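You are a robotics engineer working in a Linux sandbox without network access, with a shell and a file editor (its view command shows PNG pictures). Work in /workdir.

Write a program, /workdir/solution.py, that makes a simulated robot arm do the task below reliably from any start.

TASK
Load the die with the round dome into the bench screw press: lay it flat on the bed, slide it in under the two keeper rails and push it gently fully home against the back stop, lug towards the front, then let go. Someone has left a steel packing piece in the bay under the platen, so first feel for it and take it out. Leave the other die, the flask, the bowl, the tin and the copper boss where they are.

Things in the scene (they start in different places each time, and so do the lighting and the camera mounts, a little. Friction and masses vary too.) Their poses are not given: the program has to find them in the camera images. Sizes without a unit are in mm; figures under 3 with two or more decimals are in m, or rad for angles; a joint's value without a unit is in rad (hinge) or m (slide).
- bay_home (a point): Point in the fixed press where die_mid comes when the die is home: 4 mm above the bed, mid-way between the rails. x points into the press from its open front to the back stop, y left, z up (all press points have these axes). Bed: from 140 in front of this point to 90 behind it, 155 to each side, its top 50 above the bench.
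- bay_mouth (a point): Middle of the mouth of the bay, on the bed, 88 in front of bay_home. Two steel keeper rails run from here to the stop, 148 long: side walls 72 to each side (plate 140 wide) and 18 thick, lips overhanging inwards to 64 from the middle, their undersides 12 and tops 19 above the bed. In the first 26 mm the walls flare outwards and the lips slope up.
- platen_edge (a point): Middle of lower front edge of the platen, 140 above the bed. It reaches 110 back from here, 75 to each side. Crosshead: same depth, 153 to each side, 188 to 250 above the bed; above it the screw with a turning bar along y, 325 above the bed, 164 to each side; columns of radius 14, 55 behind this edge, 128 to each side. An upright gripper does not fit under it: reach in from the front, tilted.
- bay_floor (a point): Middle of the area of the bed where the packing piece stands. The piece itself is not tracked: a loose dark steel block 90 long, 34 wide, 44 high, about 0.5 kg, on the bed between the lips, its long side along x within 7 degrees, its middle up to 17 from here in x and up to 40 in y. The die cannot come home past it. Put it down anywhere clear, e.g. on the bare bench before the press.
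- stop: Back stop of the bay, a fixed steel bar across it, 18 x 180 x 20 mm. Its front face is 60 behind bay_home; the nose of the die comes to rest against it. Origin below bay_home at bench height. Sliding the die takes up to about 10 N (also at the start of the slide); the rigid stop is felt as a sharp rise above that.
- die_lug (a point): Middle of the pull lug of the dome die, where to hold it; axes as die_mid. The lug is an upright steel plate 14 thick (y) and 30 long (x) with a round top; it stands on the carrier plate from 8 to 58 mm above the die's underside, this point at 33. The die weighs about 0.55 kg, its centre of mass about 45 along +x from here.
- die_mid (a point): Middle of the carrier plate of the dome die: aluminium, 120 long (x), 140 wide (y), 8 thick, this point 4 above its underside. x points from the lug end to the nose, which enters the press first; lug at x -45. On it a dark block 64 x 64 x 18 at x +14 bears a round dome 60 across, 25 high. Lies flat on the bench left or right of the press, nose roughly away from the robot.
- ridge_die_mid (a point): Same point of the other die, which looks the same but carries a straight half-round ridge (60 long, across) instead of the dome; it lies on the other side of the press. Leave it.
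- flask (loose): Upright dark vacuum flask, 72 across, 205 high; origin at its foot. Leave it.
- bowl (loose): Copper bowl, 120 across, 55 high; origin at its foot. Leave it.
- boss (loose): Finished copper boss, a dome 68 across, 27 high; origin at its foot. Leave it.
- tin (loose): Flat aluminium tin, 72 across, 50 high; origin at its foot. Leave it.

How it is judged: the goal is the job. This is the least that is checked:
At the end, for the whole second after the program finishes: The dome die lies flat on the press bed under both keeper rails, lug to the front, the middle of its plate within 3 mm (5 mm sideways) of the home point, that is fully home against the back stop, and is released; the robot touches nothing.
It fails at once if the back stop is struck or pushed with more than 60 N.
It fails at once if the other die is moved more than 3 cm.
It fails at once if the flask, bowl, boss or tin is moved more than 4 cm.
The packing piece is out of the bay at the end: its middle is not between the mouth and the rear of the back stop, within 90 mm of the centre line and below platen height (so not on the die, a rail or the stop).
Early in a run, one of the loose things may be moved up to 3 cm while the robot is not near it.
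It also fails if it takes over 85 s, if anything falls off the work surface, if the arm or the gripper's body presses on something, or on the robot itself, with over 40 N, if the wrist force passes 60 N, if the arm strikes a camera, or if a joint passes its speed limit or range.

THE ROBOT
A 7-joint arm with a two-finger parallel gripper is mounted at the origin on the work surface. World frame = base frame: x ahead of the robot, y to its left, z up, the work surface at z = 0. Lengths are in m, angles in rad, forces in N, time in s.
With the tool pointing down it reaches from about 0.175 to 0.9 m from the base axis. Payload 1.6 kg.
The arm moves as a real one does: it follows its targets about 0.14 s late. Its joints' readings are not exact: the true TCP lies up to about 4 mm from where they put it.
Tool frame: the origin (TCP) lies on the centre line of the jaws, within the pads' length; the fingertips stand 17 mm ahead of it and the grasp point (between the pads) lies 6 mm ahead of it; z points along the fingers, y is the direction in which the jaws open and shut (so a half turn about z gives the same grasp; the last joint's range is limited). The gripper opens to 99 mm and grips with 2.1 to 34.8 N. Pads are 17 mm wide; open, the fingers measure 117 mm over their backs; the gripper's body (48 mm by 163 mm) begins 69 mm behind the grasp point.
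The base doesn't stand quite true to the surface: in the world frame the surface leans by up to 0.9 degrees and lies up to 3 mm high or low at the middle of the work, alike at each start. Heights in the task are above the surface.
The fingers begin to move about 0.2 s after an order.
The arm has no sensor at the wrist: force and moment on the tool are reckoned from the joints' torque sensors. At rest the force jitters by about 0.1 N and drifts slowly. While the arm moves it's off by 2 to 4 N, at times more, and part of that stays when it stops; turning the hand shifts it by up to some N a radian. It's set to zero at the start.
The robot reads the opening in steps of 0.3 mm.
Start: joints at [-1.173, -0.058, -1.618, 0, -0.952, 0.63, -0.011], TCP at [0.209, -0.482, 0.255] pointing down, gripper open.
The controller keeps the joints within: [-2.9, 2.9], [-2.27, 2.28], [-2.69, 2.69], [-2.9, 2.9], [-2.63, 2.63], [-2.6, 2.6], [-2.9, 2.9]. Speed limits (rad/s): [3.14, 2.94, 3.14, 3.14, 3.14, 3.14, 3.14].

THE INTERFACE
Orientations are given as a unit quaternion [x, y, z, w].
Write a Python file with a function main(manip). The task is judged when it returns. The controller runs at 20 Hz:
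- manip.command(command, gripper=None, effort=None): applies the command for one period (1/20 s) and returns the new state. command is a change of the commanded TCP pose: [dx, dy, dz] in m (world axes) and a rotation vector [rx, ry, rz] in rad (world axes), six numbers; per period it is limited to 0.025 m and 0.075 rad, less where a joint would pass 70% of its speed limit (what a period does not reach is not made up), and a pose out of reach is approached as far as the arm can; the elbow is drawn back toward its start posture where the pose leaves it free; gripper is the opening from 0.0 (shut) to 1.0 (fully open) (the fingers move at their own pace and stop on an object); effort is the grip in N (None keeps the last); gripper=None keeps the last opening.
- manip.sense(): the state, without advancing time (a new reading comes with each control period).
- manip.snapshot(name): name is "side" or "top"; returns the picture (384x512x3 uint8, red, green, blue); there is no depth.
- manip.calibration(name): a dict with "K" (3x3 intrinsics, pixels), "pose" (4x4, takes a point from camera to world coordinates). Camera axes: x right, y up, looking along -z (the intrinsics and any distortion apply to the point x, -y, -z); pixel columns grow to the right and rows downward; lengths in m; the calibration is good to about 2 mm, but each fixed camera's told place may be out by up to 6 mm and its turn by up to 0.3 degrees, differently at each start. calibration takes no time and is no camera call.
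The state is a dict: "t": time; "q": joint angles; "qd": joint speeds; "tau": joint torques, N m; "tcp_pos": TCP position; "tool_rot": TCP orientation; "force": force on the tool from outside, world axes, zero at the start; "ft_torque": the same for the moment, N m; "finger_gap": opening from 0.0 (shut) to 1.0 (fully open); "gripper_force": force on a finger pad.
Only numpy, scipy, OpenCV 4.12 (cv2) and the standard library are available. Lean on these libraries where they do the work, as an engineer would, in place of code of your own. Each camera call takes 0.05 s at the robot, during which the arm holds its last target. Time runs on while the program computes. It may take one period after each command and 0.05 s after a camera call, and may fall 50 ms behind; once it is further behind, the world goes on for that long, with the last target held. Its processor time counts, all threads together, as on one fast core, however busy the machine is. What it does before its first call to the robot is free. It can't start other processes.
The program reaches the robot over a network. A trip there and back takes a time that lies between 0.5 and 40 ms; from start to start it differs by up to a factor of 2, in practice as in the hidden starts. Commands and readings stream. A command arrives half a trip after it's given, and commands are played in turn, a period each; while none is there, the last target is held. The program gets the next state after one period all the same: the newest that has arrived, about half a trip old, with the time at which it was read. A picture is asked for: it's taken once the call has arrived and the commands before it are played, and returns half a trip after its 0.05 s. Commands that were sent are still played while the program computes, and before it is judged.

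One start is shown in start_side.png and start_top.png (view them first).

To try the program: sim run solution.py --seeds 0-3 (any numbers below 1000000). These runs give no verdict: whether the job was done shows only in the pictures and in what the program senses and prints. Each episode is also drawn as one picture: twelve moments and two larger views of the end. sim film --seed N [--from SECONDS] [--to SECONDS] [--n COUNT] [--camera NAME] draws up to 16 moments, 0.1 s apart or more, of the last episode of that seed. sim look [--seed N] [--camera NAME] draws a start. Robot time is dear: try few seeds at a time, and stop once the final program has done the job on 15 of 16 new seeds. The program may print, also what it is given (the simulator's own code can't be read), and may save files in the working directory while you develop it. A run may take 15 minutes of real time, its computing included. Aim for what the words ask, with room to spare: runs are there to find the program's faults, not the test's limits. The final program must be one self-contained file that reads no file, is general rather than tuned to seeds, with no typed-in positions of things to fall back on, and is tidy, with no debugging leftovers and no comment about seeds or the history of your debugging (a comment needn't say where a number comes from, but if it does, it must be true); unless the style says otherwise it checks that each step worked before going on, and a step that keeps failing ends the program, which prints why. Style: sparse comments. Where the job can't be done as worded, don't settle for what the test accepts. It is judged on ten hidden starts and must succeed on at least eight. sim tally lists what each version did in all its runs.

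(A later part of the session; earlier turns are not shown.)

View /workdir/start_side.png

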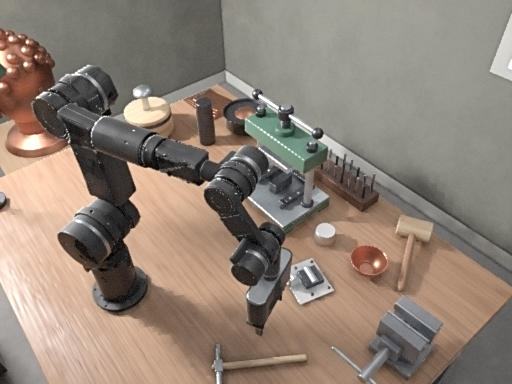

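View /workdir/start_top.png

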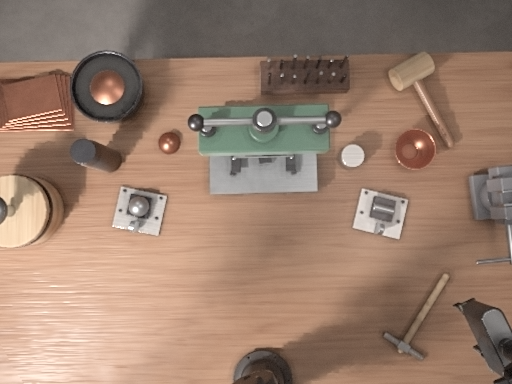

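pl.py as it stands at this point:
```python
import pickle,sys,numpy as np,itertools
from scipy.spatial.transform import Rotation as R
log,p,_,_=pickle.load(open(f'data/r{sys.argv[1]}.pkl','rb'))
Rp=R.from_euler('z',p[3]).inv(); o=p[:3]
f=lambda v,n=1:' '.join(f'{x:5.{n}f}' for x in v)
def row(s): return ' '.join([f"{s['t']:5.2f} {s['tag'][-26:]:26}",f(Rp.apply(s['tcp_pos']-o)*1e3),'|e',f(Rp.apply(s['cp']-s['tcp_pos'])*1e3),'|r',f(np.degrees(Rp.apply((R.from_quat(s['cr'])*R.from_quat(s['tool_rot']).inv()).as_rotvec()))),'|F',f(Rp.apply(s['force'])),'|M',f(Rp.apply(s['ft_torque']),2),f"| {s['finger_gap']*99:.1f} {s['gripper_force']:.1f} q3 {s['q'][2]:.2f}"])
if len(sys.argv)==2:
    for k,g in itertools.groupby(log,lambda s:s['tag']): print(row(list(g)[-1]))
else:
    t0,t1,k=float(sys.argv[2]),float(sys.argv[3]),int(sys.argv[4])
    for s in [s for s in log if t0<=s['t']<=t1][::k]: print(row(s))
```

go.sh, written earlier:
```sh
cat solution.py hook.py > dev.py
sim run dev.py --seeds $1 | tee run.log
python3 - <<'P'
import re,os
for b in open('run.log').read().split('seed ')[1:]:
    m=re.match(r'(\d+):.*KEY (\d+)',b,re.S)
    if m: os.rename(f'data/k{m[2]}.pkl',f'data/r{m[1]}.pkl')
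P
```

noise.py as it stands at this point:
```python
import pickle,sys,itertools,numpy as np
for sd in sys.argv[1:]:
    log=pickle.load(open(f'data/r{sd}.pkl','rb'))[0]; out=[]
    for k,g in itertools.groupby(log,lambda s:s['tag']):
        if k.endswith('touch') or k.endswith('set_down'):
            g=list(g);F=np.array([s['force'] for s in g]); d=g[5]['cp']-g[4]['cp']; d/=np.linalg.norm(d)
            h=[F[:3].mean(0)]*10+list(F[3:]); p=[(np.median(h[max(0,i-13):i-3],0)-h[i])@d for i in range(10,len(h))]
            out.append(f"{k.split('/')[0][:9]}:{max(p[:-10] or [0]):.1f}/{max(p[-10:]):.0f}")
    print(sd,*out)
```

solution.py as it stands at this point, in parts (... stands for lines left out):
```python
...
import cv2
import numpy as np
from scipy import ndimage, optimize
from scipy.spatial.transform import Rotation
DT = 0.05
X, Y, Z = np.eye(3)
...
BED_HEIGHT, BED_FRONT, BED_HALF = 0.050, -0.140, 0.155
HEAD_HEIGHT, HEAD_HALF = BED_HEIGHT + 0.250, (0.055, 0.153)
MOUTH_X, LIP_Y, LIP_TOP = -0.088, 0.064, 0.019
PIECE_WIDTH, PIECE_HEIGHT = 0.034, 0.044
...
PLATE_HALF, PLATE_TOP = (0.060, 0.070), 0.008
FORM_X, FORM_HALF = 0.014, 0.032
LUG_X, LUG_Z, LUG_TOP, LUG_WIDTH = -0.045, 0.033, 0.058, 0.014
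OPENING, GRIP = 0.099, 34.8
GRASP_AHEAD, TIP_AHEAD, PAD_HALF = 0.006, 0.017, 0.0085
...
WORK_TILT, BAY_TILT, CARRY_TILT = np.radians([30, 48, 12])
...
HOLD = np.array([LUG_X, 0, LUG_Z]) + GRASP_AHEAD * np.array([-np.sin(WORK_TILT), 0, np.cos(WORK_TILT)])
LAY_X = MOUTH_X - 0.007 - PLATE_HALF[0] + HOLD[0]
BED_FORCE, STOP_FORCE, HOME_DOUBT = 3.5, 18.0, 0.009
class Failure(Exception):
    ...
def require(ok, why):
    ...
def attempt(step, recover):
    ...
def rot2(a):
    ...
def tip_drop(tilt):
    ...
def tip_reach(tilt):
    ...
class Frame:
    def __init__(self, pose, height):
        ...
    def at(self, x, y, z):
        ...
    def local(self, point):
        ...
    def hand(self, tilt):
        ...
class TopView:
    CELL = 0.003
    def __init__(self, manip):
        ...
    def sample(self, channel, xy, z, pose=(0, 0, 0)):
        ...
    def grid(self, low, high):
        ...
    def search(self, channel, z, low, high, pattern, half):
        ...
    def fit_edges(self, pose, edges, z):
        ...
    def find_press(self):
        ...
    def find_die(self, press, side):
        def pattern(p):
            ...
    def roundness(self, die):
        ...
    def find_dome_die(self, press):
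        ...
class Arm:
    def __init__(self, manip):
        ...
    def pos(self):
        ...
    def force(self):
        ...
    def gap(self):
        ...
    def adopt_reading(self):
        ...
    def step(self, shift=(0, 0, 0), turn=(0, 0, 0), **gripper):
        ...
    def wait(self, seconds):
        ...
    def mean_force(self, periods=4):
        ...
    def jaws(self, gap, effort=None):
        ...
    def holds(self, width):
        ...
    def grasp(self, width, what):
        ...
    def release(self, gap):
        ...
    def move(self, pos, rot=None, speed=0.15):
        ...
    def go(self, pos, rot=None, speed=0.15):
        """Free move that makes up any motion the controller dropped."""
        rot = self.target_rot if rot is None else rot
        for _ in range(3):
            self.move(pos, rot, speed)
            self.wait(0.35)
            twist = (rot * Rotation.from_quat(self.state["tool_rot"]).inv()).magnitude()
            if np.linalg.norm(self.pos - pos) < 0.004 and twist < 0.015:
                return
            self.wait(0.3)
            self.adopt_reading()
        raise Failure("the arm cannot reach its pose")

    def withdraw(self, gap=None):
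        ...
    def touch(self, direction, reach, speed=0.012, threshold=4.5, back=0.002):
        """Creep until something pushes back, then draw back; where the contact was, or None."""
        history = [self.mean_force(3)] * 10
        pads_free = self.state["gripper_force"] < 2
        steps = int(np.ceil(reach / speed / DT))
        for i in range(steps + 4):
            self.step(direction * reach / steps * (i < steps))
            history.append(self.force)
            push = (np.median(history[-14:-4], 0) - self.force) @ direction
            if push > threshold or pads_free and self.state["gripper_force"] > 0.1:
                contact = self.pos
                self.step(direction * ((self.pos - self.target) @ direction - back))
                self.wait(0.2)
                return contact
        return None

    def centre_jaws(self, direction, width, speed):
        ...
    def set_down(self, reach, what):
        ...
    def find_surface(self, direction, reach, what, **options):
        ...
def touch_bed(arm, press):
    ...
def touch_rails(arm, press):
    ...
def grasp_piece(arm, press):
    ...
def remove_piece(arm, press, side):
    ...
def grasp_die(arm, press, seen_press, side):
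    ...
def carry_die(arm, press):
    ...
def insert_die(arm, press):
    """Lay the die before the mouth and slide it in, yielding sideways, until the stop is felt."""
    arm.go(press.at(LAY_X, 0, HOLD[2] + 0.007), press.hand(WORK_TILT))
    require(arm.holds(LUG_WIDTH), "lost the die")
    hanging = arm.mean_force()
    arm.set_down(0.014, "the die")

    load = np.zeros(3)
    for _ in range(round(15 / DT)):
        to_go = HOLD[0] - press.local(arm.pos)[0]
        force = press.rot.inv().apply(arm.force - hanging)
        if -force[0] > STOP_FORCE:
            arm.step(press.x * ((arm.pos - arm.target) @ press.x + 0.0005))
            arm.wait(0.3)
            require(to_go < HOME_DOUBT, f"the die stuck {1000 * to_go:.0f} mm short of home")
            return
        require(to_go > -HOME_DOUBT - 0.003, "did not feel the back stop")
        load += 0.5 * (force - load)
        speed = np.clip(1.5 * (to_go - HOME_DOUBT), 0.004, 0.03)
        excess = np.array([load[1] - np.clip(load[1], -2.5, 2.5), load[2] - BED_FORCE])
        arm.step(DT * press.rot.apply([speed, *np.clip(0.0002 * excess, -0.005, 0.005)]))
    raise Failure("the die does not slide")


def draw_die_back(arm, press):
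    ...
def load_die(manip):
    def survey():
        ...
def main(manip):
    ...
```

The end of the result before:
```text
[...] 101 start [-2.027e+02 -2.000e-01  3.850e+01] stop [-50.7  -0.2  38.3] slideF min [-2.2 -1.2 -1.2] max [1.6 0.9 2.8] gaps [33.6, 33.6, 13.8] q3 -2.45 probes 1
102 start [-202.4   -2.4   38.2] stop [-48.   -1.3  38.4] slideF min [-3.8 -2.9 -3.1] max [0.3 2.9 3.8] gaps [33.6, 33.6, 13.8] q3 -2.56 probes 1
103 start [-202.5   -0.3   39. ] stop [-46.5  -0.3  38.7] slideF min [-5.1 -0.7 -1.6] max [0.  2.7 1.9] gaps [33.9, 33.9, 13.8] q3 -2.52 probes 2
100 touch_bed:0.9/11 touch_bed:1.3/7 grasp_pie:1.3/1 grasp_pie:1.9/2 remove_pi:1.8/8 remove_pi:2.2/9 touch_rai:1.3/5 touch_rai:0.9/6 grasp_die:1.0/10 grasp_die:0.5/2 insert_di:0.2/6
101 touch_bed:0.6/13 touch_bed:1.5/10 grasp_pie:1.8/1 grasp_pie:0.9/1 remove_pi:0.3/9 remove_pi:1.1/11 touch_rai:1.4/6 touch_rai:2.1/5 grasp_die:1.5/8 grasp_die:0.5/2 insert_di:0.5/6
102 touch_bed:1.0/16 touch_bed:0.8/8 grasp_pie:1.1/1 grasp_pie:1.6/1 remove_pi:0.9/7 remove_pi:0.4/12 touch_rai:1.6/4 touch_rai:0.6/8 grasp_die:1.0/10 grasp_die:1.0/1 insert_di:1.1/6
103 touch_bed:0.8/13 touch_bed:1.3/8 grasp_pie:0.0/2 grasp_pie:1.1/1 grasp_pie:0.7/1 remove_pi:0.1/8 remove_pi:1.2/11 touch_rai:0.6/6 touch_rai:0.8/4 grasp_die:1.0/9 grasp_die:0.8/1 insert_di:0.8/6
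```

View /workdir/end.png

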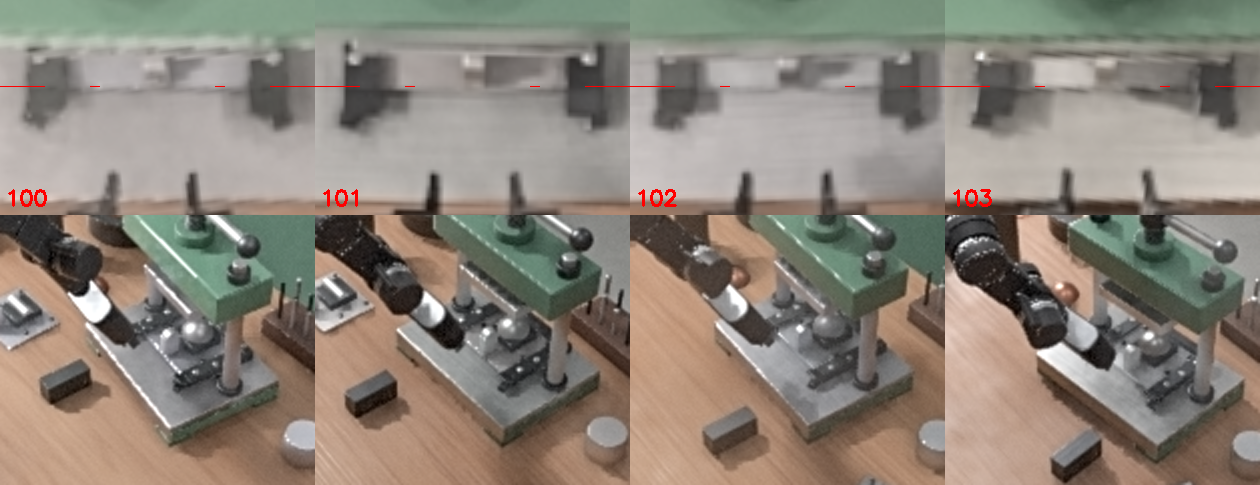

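```bash
cd /workdir; python3 pl.py 102 | tail -22;  python3 pl.py 102 49.5 58 4
```

```text
38.96 grasp_die/move             -156.5  -5.4  76.5 |e -13.5   5.4   3.5 |r   0.0   0.1   0.0 |F   0.3   0.4  -0.2 |M  0.03  0.30  0.01 | 0.3 0.0 q3 -2.33
39.19 grasp_die/jaws             -168.8  -2.5  81.3 |e  -1.2   2.5  -1.3 |r  -0.0   0.2   0.0 |F   0.6  -1.7   0.6 |M -0.05  0.28  0.03 | 0.3 0.0 q3 -2.35
40.49 grasp_die/move             -245.1 289.0  64.9 |e  -3.2  18.7   2.0 |r   0.3  -0.2  -0.3 |F   0.7   1.0  -0.1 |M  0.08  0.28  0.02 | 40.0 0.0 q3 -2.17
41.14 grasp_die/go/move          -232.2 303.3   4.0 |e   3.9   3.7 -13.1 |r   0.2  -0.0   0.1 |F   0.5  -0.2   0.5 |M -0.01  0.30  0.02 | 40.0 0.0 q3 -2.16
41.49 grasp_die/go/wait          -228.1 305.0  -8.1 |e  -0.2   2.1  -1.0 |r  -0.1   0.1   0.0 |F  -1.0  -1.9  -0.9 |M -0.03  0.31  0.03 | 40.0 0.0 q3 -2.16
43.39 asp_die/find_surface/touch -228.3 304.5 -23.5 |e   0.0   2.6   1.1 |r   0.1   0.0  -0.0 |F   0.2  -1.0   0.2 |M -0.02  0.28  0.01 | 40.0 0.0 q3 -2.16
43.79 grasp_die/move             -228.4 304.6 -16.9 |e   0.1   2.4   3.8 |r   0.0   0.0  -0.0 |F   0.5  -0.4   0.1 |M -0.00  0.27  0.01 | 40.0 0.0 q3 -2.16
45.54 rasp_die/centre_jaws/touch -228.2 316.0 -13.0 |e   0.2   0.6  -0.1 |r   0.1   0.0  -0.0 |F  -0.3  -0.8  -2.2 |M -0.00  0.28 -0.02 | 40.0 0.0 q3 -2.13
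46.29 grasp_die/centre_jaws/go   -228.2 303.5 -12.5 |e  -0.1   2.1  -0.6 |r  -0.0   0.1   0.0 |F  -0.9   0.4   0.5 |M  0.01  0.34 -0.01 | 40.0 0.0 q3 -2.15
46.34 grasp_die/grasp/jaws       -228.3 303.4 -12.6 |e  -0.1   2.2  -0.5 |r  -0.0   0.0   0.0 |F  -0.9   0.2   0.6 |M  0.03  0.33 -0.01 | 40.0 0.0 q3 -2.15
47.09 grasp_die/grasp/wait       -228.4 303.2 -12.9 |e  -0.0   2.3  -0.2 |r  -0.0   0.0   0.0 |F  -0.9   1.0   1.8 |M  0.19  0.29  0.07 | 13.8 34.7 q3 -2.15
50.24 carry_die/move             -209.7   2.3  73.2 |e   1.7  -2.3   0.0 |r   0.1  -0.1   0.3 |F  -0.3   0.1  -4.8 |M -0.03  0.93 -0.05 | 13.8 34.7 q3 -2.41
50.74 insert_die/go/move         -205.4  -1.8  52.3 |e   2.4   1.8  -7.1 |r  -0.0  -0.1  -0.0 |F   0.9  -0.7  -5.8 |M -0.00  0.92  0.02 | 13.8 34.7 q3 -2.43
51.09 insert_die/go/wait         -202.6  -2.1  45.9 |e  -0.4   2.1  -0.7 |r  -0.0   0.1  -0.0 |F   0.5  -0.2  -4.7 |M  0.00  0.89  0.00 | 13.8 34.7 q3 -2.44
51.29 insert_die/mean_force      -202.8  -2.2  45.8 |e  -0.2   2.2  -0.6 |r  -0.0   0.1   0.0 |F   0.2  -0.5  -4.6 |M -0.02  0.93 -0.00 | 13.8 34.7 q3 -2.44
53.09 sert_die/set_down/set_down -202.0  -2.3  38.1 |e  -1.0   2.3   0.0 |r   0.0   0.2  -0.0 |F   1.3   1.8  -0.5 |M  0.15  0.02  0.01 | 13.8 34.7 q3 -2.46
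61.99 insert_die                 -48.0  -1.3  38.4 |e   0.5   2.1   1.2 |r   0.0  -0.5   0.1 |F -18.8   2.6  11.8 |M  0.36  1.66  0.05 | 13.8 34.8 q3 -2.11
62.29 insert_die/wait            -48.2  -1.6  38.9 |e   0.7   2.4   0.7 |r   0.0  -0.1   0.0 |F   0.3  -0.9  -4.6 |M -0.12  0.71 -0.08 | 13.8 34.8 q3 -2.11
62.34 release/jaws               -48.2  -1.6  39.0 |e   0.7   2.4   0.6 |r   0.0  -0.1   0.0 |F   0.4  -1.0  -4.8 |M -0.10  0.75 -0.06 | 13.8 34.8 q3 -2.11
62.84 release/wait               -45.8  -1.4  41.2 |e  -1.6   2.2  -1.6 |r  -0.0   0.3  -0.0 |F   0.2  -0.4  -0.3 |M -0.01  0.28  0.01 | 44.9 0.0 q3 -2.11
63.59 go/move                    -122.9  -1.5  94.5 |e -14.6   2.3   5.1 |r  -0.1   0.5   0.0 |F   0.2  -0.9  -1.2 |M -0.02  0.28  0.02 | 44.9 0.0 q3 -2.24
63.94 go/wait                    -137.0  -1.6  99.3 |e  -0.5   2.4   0.2 |r   0.0   0.0   0.0 |F  -0.8  -2.2  -0.8 |M -0.04  0.32  0.02 | 44.9 0.0 q3 -2.26
49.54 carry_die/move             -216.3 114.8  73.2 |e   3.0 -35.0  -0.3 |r   0.1  -0.0   0.3 |F   0.2  -0.7  -4.9 |M -0.03  0.93 -0.00 | 13.8 34.7 q3 -2.36
49.74 carry_die/move             -213.7  71.7  73.3 |e   2.8 -29.0  -0.3 |r   0.1  -0.0   0.3 |F   0.7  -0.6  -5.5 |M -0.02  0.89 -0.01 | 13.8 34.7 q3 -2.39
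49.94 carry_die/move             -211.6  35.7  73.3 |e   2.5 -19.8  -0.2 |r   0.1  -0.1   0.3 |F  -0.3  -0.4  -5.0 |M -0.02  0.93 -0.03 | 13.8 34.7 q3 -2.40
50.14 carry_die/move             -210.1  10.3  73.2 |e   2.0  -8.5  -0.0 |r   0.1  -0.1   0.3 |F   1.1  -0.0  -5.6 |M -0.02  0.88 -0.03 | 13.8 34.7 q3 -2.41
50.34 insert_die/go/move         -209.5  -2.1  73.1 |e   1.9   2.1  -2.6 |r   0.1  -0.1   0.2 |F   1.3  -0.0  -3.6 |M -0.04  0.89 -0.03 | 13.8 34.7 q3 -2.41
50.54 insert_die/go/move         -206.7  -2.2  69.5 |e   2.0   2.2 -14.7 |r   0.0   0.2  -0.0 |F  -0.3  -0.8  -2.7 |M -0.03  0.88  0.01 | 13.8 34.7 q3 -2.42
50.74 insert_die/go/move         -205.4  -1.8  52.3 |e   2.4   1.8  -7.1 |r  -0.0  -0.1  -0.0 |F   0.9  -0.7  -5.8 |M -0.00  0.92  0.02 | 13.8 34.7 q3 -2.43
50.94 insert_die/go/wait         -204.3  -2.3  44.3 |e   1.3   2.3   0.9 |r   0.0  -0.2  -0.0 |F   0.9   0.1  -5.8 |M  0.01  0.93 -0.01 | 13.8 34.7 q3 -2.44
51.14 insert_die/mean_force      -202.5  -2.1  46.1 |e  -0.5   2.1  -0.9 |r  -0.0   0.1  -0.0 |F   0.7  -0.6  -4.4 |M -0.02  0.89 -0.00 | 13.8 34.7 q3 -2.44
51.34 sert_die/set_down/set_down -202.9  -2.3  45.7 |e  -0.1   2.3  -0.5 |r  -0.0   0.1   0.0 |F   0.5  -0.9  -4.8 |M -0.02  0.93  0.01 | 13.8 34.7 q3 -2.44
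51.54 sert_die/set_down/set_down -203.0  -2.3  45.5 |e  -0.0   2.3  -1.0 |r   0.0   0.0   0.0 |F   0.5  -0.7  -4.8 |M -0.01  0.90  0.02 | 13.8 34.7 q3 -2.44
51.74 sert_die/set_down/set_down -202.9  -2.2  44.8 |e  -0.1   2.2  -1.7 |r  -0.0   0.1   0.0 |F   0.6  -0.9  -4.9 |M -0.02  0.92  0.01 | 13.8 34.7 q3 -2.45
51.94 sert_die/set_down/set_down -202.9  -2.3  43.3 |e  -0.1   2.3  -1.6 |r   0.0   0.1  -0.0 |F  -0.1  -0.9  -5.0 |M -0.02  0.94  0.01 | 13.8 34.7 q3 -2.45
52.14 sert_die/set_down/set_down -203.0  -2.3  41.8 |e   0.0   2.3  -1.5 |r   0.0   0.0   0.0 |F   0.6  -1.1  -4.5 |M -0.03  0.92  0.03 | 13.8 34.7 q3 -2.45
52.34 sert_die/set_down/set_down -203.0  -2.3  40.4 |e   0.0   2.3  -1.5 |r   0.0   0.0   0.0 |F   0.6  -0.2  -4.2 |M -0.00  0.91 -0.00 | 13.8 34.7 q3 -2.45
52.54 sert_die/set_down/set_down -203.0  -2.3  39.0 |e  -0.0   2.3  -1.5 |r   0.0   0.0   0.0 |F   0.1  -0.1  -3.6 |M  0.02  0.82  0.00 | 13.8 34.7 q3 -2.46
52.74 sert_die/set_down/set_down -202.2  -2.2  38.4 |e  -0.8   2.2  -2.3 |r  -0.0   0.2  -0.0 |F  -0.5   0.3  -1.4 |M  0.04  0.50 -0.02 | 13.8 34.7 q3 -2.46
52.94 sert_die/set_down/set_down -201.4  -2.1  37.9 |e  -1.6   2.1   0.3 |r  -0.0   0.3  -0.0 |F  -1.5   0.8   2.1 |M  0.04 -0.00 -0.03 | 13.8 34.7 q3 -2.46
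53.14 insert_die                 -202.4  -2.4  38.2 |e   0.9   2.4  -0.1 |r   0.0   0.2  -0.0 |F   1.1   1.5  -0.8 |M  0.16  0.06  0.01 | 13.8 34.7 q3 -2.46
53.34 insert_die                 -201.0  -2.5  38.5 |e   5.5   2.5  -0.3 |r   0.0   0.0   0.0 |F  -1.4   0.6  -0.1 |M  0.11  0.36 -0.01 | 13.8 34.7 q3 -2.45
53.54 insert_die                 -194.6  -2.4  38.4 |e   5.1   2.4  -0.1 |r   0.0   0.0   0.0 |F  -0.3   0.6   3.0 |M  0.09  0.17  0.01 | 13.8 34.7 q3 -2.44
53.74 insert_die                 -188.7  -2.4  38.4 |e   5.2   2.4  -0.0 |r   0.0   0.0   0.0 |F  -1.8   0.1   1.3 |M  0.08  0.23  0.00 | 13.8 34.7 q3 -2.43
53.94 insert_die                 -182.9  -2.4  38.5 |e   5.4   2.4   0.0 |r   0.0   0.0   0.0 |F  -1.6  -1.0   0.1 |M  0.05  0.28  0.02 | 13.8 34.7 q3 -2.42
54.14 insert_die                 -177.0  -2.4  38.5 |e   5.5   2.4   0.1 |r   0.0  -0.0   0.0 |F  -1.2  -0.9   0.7 |M  0.04  0.33  0.02 | 13.8 34.7 q3 -2.40
54.34 insert_die                 -171.0  -2.4  38.5 |e   5.5   2.4   0.1 |r   0.0  -0.0   0.0 |F  -0.2  -0.7  -0.4 |M  0.05  0.33  0.02 | 13.8 34.7 q3 -2.39
54.54 insert_die                 -165.1  -2.4  38.5 |e   5.6   2.4   0.1 |r   0.0  -0.0   0.0 |F   0.6   0.2  -1.4 |M  0.07  0.36  0.01 | 13.8 34.7 q3 -2.38
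54.74 insert_die                 -159.1  -2.4  38.5 |e   5.6   2.4   0.1 |r   0.0  -0.0   0.0 |F  -0.7   0.2  -2.4 |M  0.08  0.46 -0.00 | 13.8 34.7 q3 -2.37
54.94 insert_die                 -153.0  -2.3  38.5 |e   5.5   2.3  -0.0 |r   0.0  -0.0   0.0 |F  -0.4   0.2  -2.6 |M  0.07  0.50  0.00 | 13.8 34.7 q3 -2.35
55.14 insert_die                 -146.9  -2.3  38.5 |e   5.4   2.3  -0.1 |r   0.0  -0.0   0.0 |F  -1.0   0.0  -3.7 |M  0.06  0.53  0.00 | 13.8 34.7 q3 -2.34
55.34 insert_die                 -140.9  -2.3  38.5 |e   5.4   2.3  -0.2 |r   0.0   0.0   0.0 |F  -1.0  -0.5  -2.8 |M  0.05  0.55  0.00 | 13.8 34.7 q3 -2.33
55.54 insert_die                 -134.8  -2.3  38.5 |e   5.3   2.3  -0.3 |r   0.0   0.0   0.0 |F   0.3   0.0  -2.8 |M  0.06  0.52  0.01 | 13.8 34.7 q3 -2.32
55.74 insert_die                 -128.7  -2.3  38.5 |e   5.2   2.3  -0.3 |r   0.0   0.0   0.0 |F  -0.6  -0.9  -2.9 |M  0.04  0.54  0.01 | 13.8 34.7 q3 -2.30
55.94 insert_die                 -122.7  -2.3  38.4 |e   5.2   2.3  -0.3 |r   0.0   0.0   0.0 |F  -0.3  -0.3  -1.7 |M  0.04  0.52 -0.00 | 13.8 34.7 q3 -2.29
56.14 insert_die                 -116.7  -2.3  38.4 |e   5.2   2.3  -0.3 |r   0.0   0.0   0.0 |F  -0.5  -1.1  -2.3 |M  0.02  0.51  0.02 | 13.8 34.7 q3 -2.28
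56.34 insert_die                 -110.7  -2.3  38.4 |e   5.2   2.3  -0.4 |r   0.0   0.0   0.0 |F  -0.5  -0.7  -2.2 |M  0.04  0.49  0.00 | 13.8 34.7 q3 -2.26
56.54 insert_die                 -104.6  -2.3  38.4 |e   5.1   2.3  -0.4 |r   0.0   0.0   0.0 |F  -1.5   0.6  -2.1 |M  0.07  0.50 -0.02 | 13.8 34.7 q3 -2.25
56.74 insert_die                 -98.6  -2.3  38.4 |e   5.1   2.3  -0.4 |r   0.0   0.1   0.0 |F  -1.1   0.1  -2.2 |M  0.08  0.46 -0.01 | 13.8 34.7 q3 -2.24
56.94 insert_die                 -92.6  -2.3  38.4 |e   5.1   2.3  -0.4 |r   0.0   0.1   0.0 |F  -0.7  -0.5  -1.7 |M  0.05  0.43  0.01 | 13.8 34.7 q3 -2.22
57.14 insert_die                 -86.6  -2.3  38.4 |e   5.1   2.3  -0.4 |r   0.0   0.1   0.0 |F  -1.5   0.3  -0.1 |M  0.06  0.42 -0.01 | 13.8 34.7 q3 -2.21
57.34 insert_die                 -80.6  -2.2  38.4 |e   5.1   2.2  -0.4 |r  -0.0   0.1   0.0 |F  -0.8   1.4   0.5 |M  0.14  0.39  0.04 | 13.8 34.7 q3 -2.19
57.54 insert_die                 -74.6  -2.1  38.4 |e   5.0   2.1  -0.3 |r  -0.0   0.1   0.0 |F   0.9   1.6   0.0 |M  0.26  0.34  0.12 | 13.8 34.7 q3 -2.18
57.74 insert_die                 -68.9  -2.1  38.4 |e   3.9   2.1  -0.3 |r  -0.0   0.0   0.0 |F  -1.6   2.0   0.5 |M  0.35  0.38  0.17 | 13.8 34.7 q3 -2.17
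57.94 insert_die                 -64.5  -2.0  38.4 |e   2.6   2.0  -0.2 |r  -0.0   0.0   0.0 |F  -2.2   2.7  -0.5 |M  0.50  0.39  0.24 | 13.8 34.7 q3 -2.16
```

```bash
cd /workdir; python3 pl.py 102 | sed -n 12,36p | cut -c1-100; python3 - <<'E'
import pickle,itertools,numpy as np
for sd in (0,1,2,3,100,101,102,103):
    log=pickle.load(open(f'data/r{sd}.pkl','rb'))[0]
    e=np.array([(lambda s:s['cp']-s['tcp_pos'])(list(g)[-1]) for k,g in itertools.groupby(log,lambda s:s['tag']) if k.endswith('go/wait') or k.endswith('/go')])*1e3
    print(sd,np.hypot(e[:,0],e[:,1]).round(1),abs(e[:,2]).max().round(1))
E
```

```text
10.56 grasp_piece/move           -121.5   9.8  65.2 |e  11.5   6.9   2.5 |r   0.3  -3.9   0.4 |F   0
11.46 grasp_piece/go/move        -33.1  25.3  65.9 |e   9.1   1.3   1.7 |r   0.0  -0.2  -0.0 |F   1.
11.81 grasp_piece/go/wait        -24.1  26.3  68.5 |e   0.1   0.4  -0.8 |r  -0.0   0.1   0.0 |F   0.
11.96 asp_piece/touch/mean_force -23.7  26.2  69.2 |e  -0.3   0.4  -1.5 |r  -0.0   0.2   0.0 |F  -0.
13.76 grasp_piece/touch          -24.1  26.2  43.1 |e   0.1   0.4  -0.4 |r   0.0   0.0  -0.0 |F  -1.
16.86 sp_piece/centre_jaws/touch -23.5 -38.1  43.6 |e  -0.5   4.0  -0.9 |r   0.1   0.1   0.1 |F   0.
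17.71 grasp_piece/centre_jaws/go -23.9  -6.1  43.1 |e  -0.1   2.4  -0.4 |r  -0.0   0.0   0.0 |F   0.
17.76 grasp_piece/grasp/jaws     -23.8  -6.1  43.1 |e  -0.2   2.4  -0.4 |r  -0.0   0.0   0.0 |F   0.
18.51 grasp_piece/grasp/wait     -24.0  -5.8  42.9 |e   0.0   2.2  -0.2 |r   0.0   0.0  -0.0 |F  -0.
19.36 remove_piece/move          -42.4  -4.5  47.5 |e  -6.6   3.5   0.2 |r  -0.0   0.0   0.1 |F   0.
19.96 remove_piece/go/move       -93.6  -1.6  47.7 |e -11.4   3.2   0.0 |r   0.1  -0.0   0.0 |F   0.
20.31 remove_piece/go/wait       -104.7  -0.8  47.7 |e  -0.3   2.4   0.0 |r   0.0  -0.0   0.0 |F   0
21.81 ve_piece/set_down/set_down -104.6  -0.1  42.9 |e  -0.4   1.8  -0.0 |r  -0.0   0.1  -0.1 |F   1
21.86 remove_piece/release/jaws  -104.9  -0.4  42.9 |e  -0.1   2.0  -0.0 |r  -0.0   0.1  -0.0 |F   0
22.36 remove_piece/release/wait  -105.1  -0.6  43.0 |e   0.1   2.3  -0.1 |r   0.0   0.0   0.0 |F   0
23.41 remove_piece/go/move       -87.7  -0.7  35.0 |e  -0.3   2.4  -0.6 |r   0.0   3.0   0.1 |F   0.
23.76 remove_piece/go/wait       -88.5  -0.6  34.8 |e   0.5   2.2  -0.4 |r   0.0   0.1  -0.0 |F   0.
23.81 remove_piece/grasp/jaws    -88.4  -0.6  35.2 |e   0.4   2.2  -0.8 |r  -0.0   0.1  -0.0 |F   0.
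24.56 remove_piece/grasp/wait    -87.9  -0.6  34.9 |e  -0.1   2.2  -0.5 |r  -0.0   0.0  -0.0 |F  -0.
25.96 remove_piece/move          -234.7 -63.8  60.6 |e -15.3  -4.6  -1.2 |r   0.0   0.0   0.0 |F  -1
26.61 remove_piece/go/move       -251.5 -70.4   4.5 |e   1.5   2.0 -10.1 |r  -0.0  -0.3  -0.0 |F   0
26.96 remove_piece/go/wait       -249.6 -70.7  -4.8 |e  -0.4   2.3  -0.8 |r   0.0   0.1  -0.0 |F  -0
28.86 ve_piece/set_down/set_down -249.3 -70.7 -14.6 |e  -0.7   2.4  -0.0 |r   0.0   0.1   0.0 |F  -0
28.91 remove_piece/release/jaws  -249.5 -70.7 -14.6 |e  -0.5   2.4  -0.0 |r   0.0   0.1   0.0 |F  -0
29.41 remove_piece/release/wait  -249.8 -70.7 -14.3 |e  -0.2   2.3  -0.3 |r   0.0   0.1   0.0 |F   0
0 [0.5 0.3 0.4 0.7 0.7 0.9 0.5 0.3 0.8 0.3 0.4 0.7] 1.6
1 [0.6 0.7 0.6 0.4 0.8 0.6 0.8 0.6 0.2 0.5 0.4 0.6 0.6] 1.2
2 [0.5 0.3 0.3 0.7 0.4 0.9 0.5 0.3 0.4 0.3 0.4 0.8] 1.3
3 [0.6 0.6 0.5 0.6 0.8 0.7 0.5 0.2 0.8 0.2 0.7 0.7] 1.3
100 [0.5 0.3 0.4 0.6 0.6 0.6 0.8 0.5 0.3 0.4 0.3 0.5 0.7] 1.3
101 [0.6 0.5 0.5 0.5 0.4 0.8 0.7 0.6 0.2 0.8 0.2 0.8 0.6] 1.3
102 [0.5 0.2 0.4 2.4 2.5 2.3 2.4 2.5 1.8 2.1 2.1 2.1 2.5] 1.1
103 [0.6 0.4 0.6 0.3 0.  0.6 0.6 1.  0.7 0.2 0.5 0.3 0.5 0.7] 1.2
```

```bash
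cd /workdir; python3 - <<'E'
s=open('solution.py').read()
old='''                self.step(direction * ((self.pos - self.target) @ direction - back))
                self.wait(0.2)
'''
assert old in s
s=s.replace(old,'''                overrun = (self.target - contact) @ direction + back
                for part in (0.5, 0.3, 0.2):
                    self.step(-part * overrun * direction)
                self.wait(0.1)
''')
old='''            if np.linalg.norm(self.pos - pos) < 0.004 and twist < 0.015:'''
assert old in s
s=s.replace(old,'''            miss = self.pos - pos
            if np.hypot(*miss[:2]) < 0.0015 and abs(miss[2]) < 0.0025 and twist < 0.01:''')
s=s.replace("@ press.x + 0.0005))","@ press.x + 0.001))")
old='''        arm.step(DT * press.rot.apply([speed'''
s=s.replace(old,'''        if to_go < HOME_DOUBT and -force[0] > 6:
            excess[1] = 0  # pushing on the stop also reads as an upward force
'''+old)
open('solution.py','w').write(s)
E
bash go.sh 200-203 | grep -v -e drawn ; python3 end.py 200 201 202 203; python3 noise.py 200 201 202 203; python3 pl.py 200 | tail -6
```

View /workdir/end.png

```bash
cd /workdir; sed -n '1,75p;150,300p' solution.py
```

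```text
seed 200: ran (65.83 s, 0.13 s of it while the program computed)
  peaks (forces smoothed over 0.04 s; joint_speed as a share of its limit): {'wrist_N': 23.82, 'joint_speed': 0.54}
  printed:
    The dome die is home and the packing piece is on the bench.
    KEY 488365 offset [5.5 7.5 2.9] seen [ 0.658  0.009 -0.094] [(array([ 0.4415, -0.287 ,  0.0045]), np.float64(-0.15))]
seed 201: ran (66.23 s, 0.14 s of it while the program computed)
  peaks (forces smoothed over 0.04 s; joint_speed as a share of its limit): {'wrist_N': 26.96, 'joint_speed': 0.49}
  printed:
    The dome die is home and the packing piece is on the bench.
    KEY 480983 offset [-0.7  0.2  2.9] seen [0.681 0.006 0.028] [(array([0.4837, 0.3518, 0.0014]), np.float64(0.04))]
seed 202: ran (65.13 s, 0.25 s of it while the program computed)
  peaks (forces smoothed over 0.04 s; joint_speed as a share of its limit): {'wrist_N': 24.36, 'joint_speed': 0.5}
  printed:
    The dome die is home and the packing piece is on the bench.
    KEY 479777 offset [-1.9  3.7  3. ] seen [ 0.65  -0.005  0.059] [(array([ 0.4558, -0.3334,  0.0051]), np.float64(0.17))]
seed 203: ran (64.99 s, 0.17 s of it while the program computed)
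  peaks (forces smoothed over 0.04 s; joint_speed as a share of its limit): {'wrist_N': 24.03, 'joint_speed': 0.49}
  printed:
    The dome die is home and the packing piece is on the bench.
    KEY 499776 offset [ 1.5 -5.7  3. ] seen [ 0.669 -0.003 -0.074] [(array([0.5021, 0.3681, 0.0011]), np.float64(-0.22))]
4 run
200 start [-202.1   -0.3   37.9] stop [-49.4  -0.2  38.1] slideF min [-3.1 -2.1 -2.1] max [0.  2.  2.8] gaps [33.6, 33.9, 13.8] q3 -2.50 probes 1
201 start [-202.3   -0.4   38.6] stop [-46.9  -0.3  38.5] slideF min [-2.7 -2.7 -2.7] max [1.  0.3 2.5] gaps [33.6, 33.6, 13.8] q3 -2.42 probes 1
202 start [-202.2   -0.3   38.6] stop [-50.2  -0.1  38.4] slideF min [-2.7 -1.5 -2.5] max [0.  1.6 2.7] gaps [33.9, 33.9, 13.8] q3 -2.52 probes 1
203 start [-202.2   -0.5   38.3] stop [-48.4  -0.1  38.2] slideF min [-3.5 -2.4 -0.3] max [0.  1.1 4.3] gaps [33.6, 33.6, 13.8] q3 -2.47 probes 1
200 touch_bed:1.1/12 touch_bed:0.6/13 grasp_pie:1.4/0 grasp_pie:2.3/2 remove_pi:1.1/9 remove_pi:1.6/10 touch_rai:1.4/6 touch_rai:1.2/6 grasp_die:1.3/12 grasp_die:0.5/3 insert_di:0.9/7
201 touch_bed:0.8/12 touch_bed:1.3/10 grasp_pie:1.5/1 grasp_pie:2.7/1 remove_pi:0.8/7 remove_pi:1.3/11 touch_rai:0.8/7 touch_rai:2.6/5 grasp_die:1.3/10 grasp_die:1.5/1 insert_di:0.5/7
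202 touch_bed:1.8/12 touch_bed:1.3/10 grasp_pie:1.3/1 grasp_pie:2.1/1 remove_pi:0.3/6 remove_pi:0.4/13 touch_rai:1.0/7 touch_rai:1.6/6 grasp_die:0.3/9 grasp_die:1.8/2 insert_di:1.2/7
203 touch_bed:2.6/11 touch_bed:0.8/7 grasp_pie:1.6/-0 grasp_pie:0.5/3 remove_pi:0.5/8 remove_pi:0.7/11 touch_rai:1.4/6 touch_rai:2.2/8 grasp_die:1.5/6 grasp_die:1.3/3 insert_di:0.4/7
62.21 insert_die                 -49.4  -0.2  38.1 |e   1.0   0.2  -0.6 |r  -0.0  -0.2   0.1 |F -17.3   0.4  15.0 |M  0.37  1.75 -0.30 | 13.8 34.8 q3 -2.05
62.51 insert_die/wait            -49.4  -0.2  38.1 |e   1.0   0.2  -0.6 |r  -0.0  -0.2   0.1 |F -12.4  -0.5  10.0 |M  0.24  1.36 -0.30 | 13.8 34.8 q3 -2.05
62.56 release/jaws               -49.4  -0.2  38.1 |e   1.0   0.2  -0.6 |r  -0.0  -0.2   0.1 |F -12.4  -0.7  10.2 |M  0.25  1.38 -0.31 | 13.8 34.8 q3 -2.05
63.06 release/wait               -47.1  -0.1  39.0 |e  -1.3   0.1  -1.5 |r  -0.0   0.2  -0.0 |F   1.4   1.1  -0.4 |M -0.10  0.36 -0.18 | 44.9 0.0 q3 -2.05
63.81 go/move                    -125.7  -0.7  92.1 |e -12.7   0.7   5.4 |r  -0.0   0.3   0.0 |F   1.4   0.1   0.6 |M  0.07  0.33 -0.29 | 44.9 0.0 q3 -2.19
64.16 go/wait                    -138.1  -0.7  97.0 |e  -0.3   0.7   0.5 |r   0.0  -0.0   0.0 |F   1.4  -0.0  -0.2 |M -0.03  0.34 -0.23 | 44.9 0.0 q3 -2.21
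```

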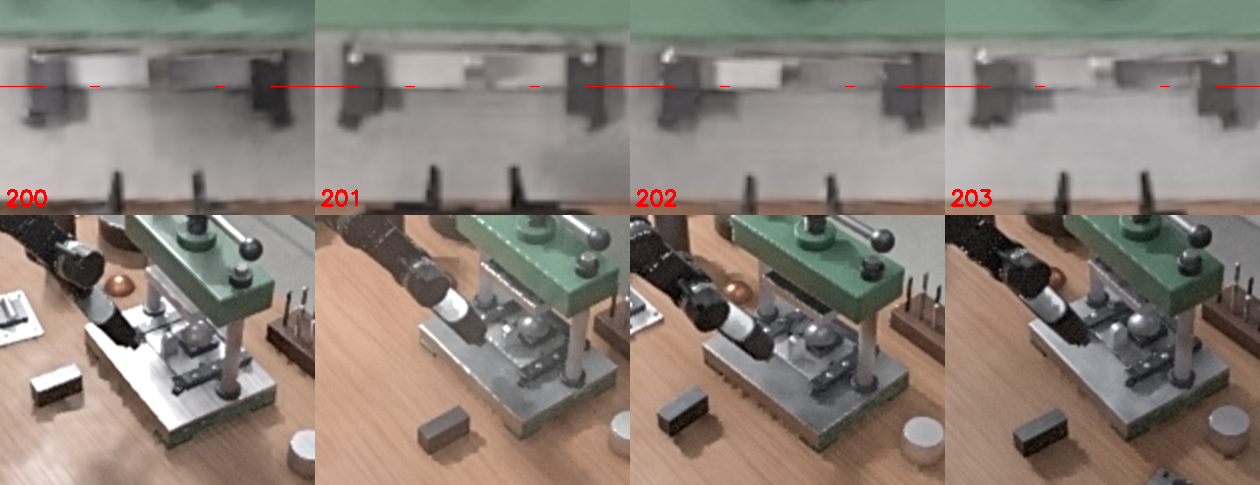

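```text
"""Clear the packing piece out of the screw press and load the dome die.

The top camera finds the press and the dies. Touching the bed and the rails corrects
the camera's error; the packing piece and the back stop are found by feel.
"""
import cv2
import numpy as np
from scipy import ndimage, optimize
from scipy.spatial.transform import Rotation

DT = 0.05
X, Y, Z = np.eye(3)

# Press frame: origin on the bed under the home point.
BED_HEIGHT, BED_FRONT, BED_HALF = 0.050, -0.140, 0.155
HEAD_HEIGHT, HEAD_HALF = BED_HEIGHT + 0.250, (0.055, 0.153)
MOUTH_X, LIP_Y, LIP_TOP = -0.088, 0.064, 0.019
PIECE_WIDTH, PIECE_HEIGHT = 0.034, 0.044

# Die frame: origin under the middle of the plate.
PLATE_HALF, PLATE_TOP = (0.060, 0.070), 0.008
FORM_X, FORM_HALF = 0.014, 0.032
LUG_X, LUG_Z, LUG_TOP, LUG_WIDTH = -0.045, 0.033, 0.058, 0.014

OPENING, GRIP = 0.099, 34.8
GRASP_AHEAD, TIP_AHEAD, PAD_HALF = 0.006, 0.017, 0.0085

# The elbow folds to its limit if the hand is tilted far while near the base.
WORK_TILT, BAY_TILT, CARRY_TILT = np.radians([30, 48, 12])

# TCP in the die frame when holding the lug, and its x in the press frame when laying the die down.
HOLD = np.array([LUG_X, 0, LUG_Z]) + GRASP_AHEAD * np.array([-np.sin(WORK_TILT), 0, np.cos(WORK_TILT)])
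LAY_X = MOUTH_X - 0.007 - PLATE_HALF[0] + HOLD[0]
BED_FORCE, STOP_FORCE, HOME_DOUBT = 3.5, 18.0, 0.009


class Failure(Exception):
    pass


def require(ok, why):
    if not ok:
        raise Failure(why)


def attempt(step, recover):
    """Run a step; if it fails, recover and give it one more try."""
    try:
        return step()
    except Failure as why:
        print(f"Trying again: {why}.")
        recover()
        return step()


def rot2(a):
    return np.array([[np.cos(a), -np.sin(a)], [np.sin(a), np.cos(a)]])


def tip_drop(tilt):
    return TIP_AHEAD * np.cos(tilt) + PAD_HALF * np.sin(tilt)


def tip_reach(tilt):
    return TIP_AHEAD * np.sin(tilt) + PAD_HALF * np.cos(tilt)


class Frame:
    def __init__(self, pose, height):
        self.origin = np.array([pose[0], pose[1], height])
        self.rot = Rotation.from_euler("z", pose[2])
        self.x, self.y = self.rot.apply([X, Y])

    def at(self, x, y, z):
        return self.origin + self.rot.apply([x, y, z])
        edges = [((s * a, -0.06), (s * a, 0.06), (s, 0)) for s in (1, -1)]
        edges += [((-0.05, s * b), (0.05, s * b), (0, s)) for s in (1, -1)]
        return self.fit_edges(pose, edges, PLATE_TOP)

    def roundness(self, die):
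        """Share of the form's shading that changes across the die; a ridge has almost none."""
        shade = self.sample(self.grey, self.grid((FORM_X - 0.024, -0.018), (FORM_X + 0.025, 0.019)), 0.036, die)
        return shade.var(1).mean() / shade.var()

    def find_dome_die(self, press):
        ridge, dome = sorted((self.find_die(press, side) for side in (1, -1)), key=self.roundness)
        require(self.roundness(dome) > 2 * self.roundness(ridge), "cannot tell the dome from the ridge")
        return dome


class Arm:
    def __init__(self, manip):
        self.manip = manip
        self.state = manip.sense()
        self.adopt_reading()

    @property
    def pos(self):
        return np.array(self.state["tcp_pos"])

    @property
    def force(self):
        return np.array(self.state["force"])

    @property
    def gap(self):
        return self.state["finger_gap"] * OPENING

    def adopt_reading(self):
        self.target, self.target_rot = self.pos, Rotation.from_quat(self.state["tool_rot"])

    def step(self, shift=(0, 0, 0), turn=(0, 0, 0), **gripper):
        self.state = self.manip.command(np.r_[shift, turn], **gripper)
        self.target = self.target + shift
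        self.target_rot = Rotation.from_rotvec(turn) * self.target_rot

    def wait(self, seconds):
        for _ in range(round(seconds / DT)):
            self.step()

    def mean_force(self, periods=4):
        readings = []
        for _ in range(periods):
            self.step()
            readings.append(self.force)
        return np.mean(readings, 0)

    def jaws(self, gap, effort=None):
        self.step(gripper=float(np.clip(gap / OPENING, 0, 1)), effort=effort)

    def holds(self, width):
        return abs(self.gap - width) < 0.2 * width and self.state["gripper_force"] > GRIP / 2

    def grasp(self, width, what):
        self.jaws(0, GRIP)
        self.wait(0.75)
        require(self.holds(width), f"the jaws shut to {1000 * self.gap:.0f} mm, not on {what}")

    def release(self, gap):
        self.jaws(gap)
        self.wait(0.5)
        require(self.gap > gap - 0.005, "the jaws did not open")

    def move(self, pos, rot=None, speed=0.15):
        """Straight move at the given mean speed; backs off and fails on a collision."""
        shift = pos - self.target
        turn = np.zeros(3) if rot is None else (rot * self.target_rot.inv()).as_rotvec()
        length = np.linalg.norm(shift)
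        seconds = max(length / speed, np.linalg.norm(turn) / 0.6, 0.2 + 1.6 * np.sqrt(length))
        start = self.force
        for part in np.diff(1 - np.cos(np.linspace(0, np.pi, int(seconds / DT) + 2))) / 2:
            self.step(part * shift, part * turn)
            if np.linalg.norm(self.force - start) > 25:
                self.step(self.pos - self.target)
                raise Failure("the hand ran into something")

    def go(self, pos, rot=None, speed=0.15):
        """Free move that makes up any motion the controller dropped."""
        rot = self.target_rot if rot is None else rot
        for _ in range(3):
            self.move(pos, rot, speed)
            self.wait(0.35)
            twist = (rot * Rotation.from_quat(self.state["tool_rot"]).inv()).magnitude()
            miss = self.pos - pos
            if np.hypot(*miss[:2]) < 0.0015 and abs(miss[2]) < 0.0025 and twist < 0.01:
                return
            self.wait(0.3)
            self.adopt_reading()
        raise Failure("the arm cannot reach its pose")

    def withdraw(self, gap=None):
        """Back out along the fingers, first opening them if a gap is given."""
        if gap is not None:
            self.release(gap)
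        self.wait(0.3)
        self.adopt_reading()
        self.move(self.target - self.target_rot.apply(0.07 * Z), speed=0.08)

    def touch(self, direction, reach, speed=0.012, threshold=4.5, back=0.002):
        """Creep until something pushes back, then draw back; where the contact was, or None."""
        history = [self.mean_force(3)] * 10
        pads_free = self.state["gripper_force"] < 2
        steps = int(np.ceil(reach / speed / DT))
        for i in range(steps + 4):
            self.step(direction * reach / steps * (i < steps))
            history.append(self.force)
            push = (np.median(history[-14:-4], 0) - self.force) @ direction
            if push > threshold or pads_free and self.state["gripper_force"] > 0.1:
                contact = self.pos
                overrun = (self.target - contact) @ direction + back
                for part in (0.5, 0.3, 0.2):
                    self.step(-part * overrun * direction)
                self.wait(0.1)
                return contact
        return None

    def centre_jaws(self, direction, width, speed):
        """Sweep the open jaws until the trailing pad meets what is between them, then centre on it."""
        play = (self.gap - width) / 2
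        contact = self.touch(direction, 2 * play + 0.003, speed)
        if contact is not None:
            self.go(self.target + direction * ((contact - self.target) @ direction - play))
        return contact is not None

    def set_down(self, reach, what):
        self.find_surface(-Z, reach, f"{what} come down", speed=0.007, threshold=4.0, back=0)

    def find_surface(self, direction, reach, what, **options):
        contact = self.touch(direction, reach, **options)
        require(contact is not None, f"did not feel {what}")
        return contact


def touch_bed(arm, press):
    """Correct the press frame in z and x on the top and the front of the bed."""
    drop, reach = tip_drop(WORK_TILT), tip_reach(WORK_TILT)
    arm.jaws(0, GRIP)
    arm.move(press.at(-0.14, 0, 0.07), press.hand(WORK_TILT), 0.25)
    arm.go(press.at(-0.12, 0, drop + 0.016), press.hand(WORK_TILT))
    press.origin += Z * (press.local(arm.find_surface(-Z, 0.034, "the bed"))[2] - drop)

    clear = BED_FRONT - reach - 0.020
    arm.move(press.at(-0.125, 0, drop + 0.012))
    arm.move(press.at(clear - 0.004, 0, drop + 0.010))
    arm.go(press.at(clear, 0, drop - 0.014))
    front = press.local(arm.find_surface(press.x, 0.040, "the front of the bed"))[0] + reach
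```

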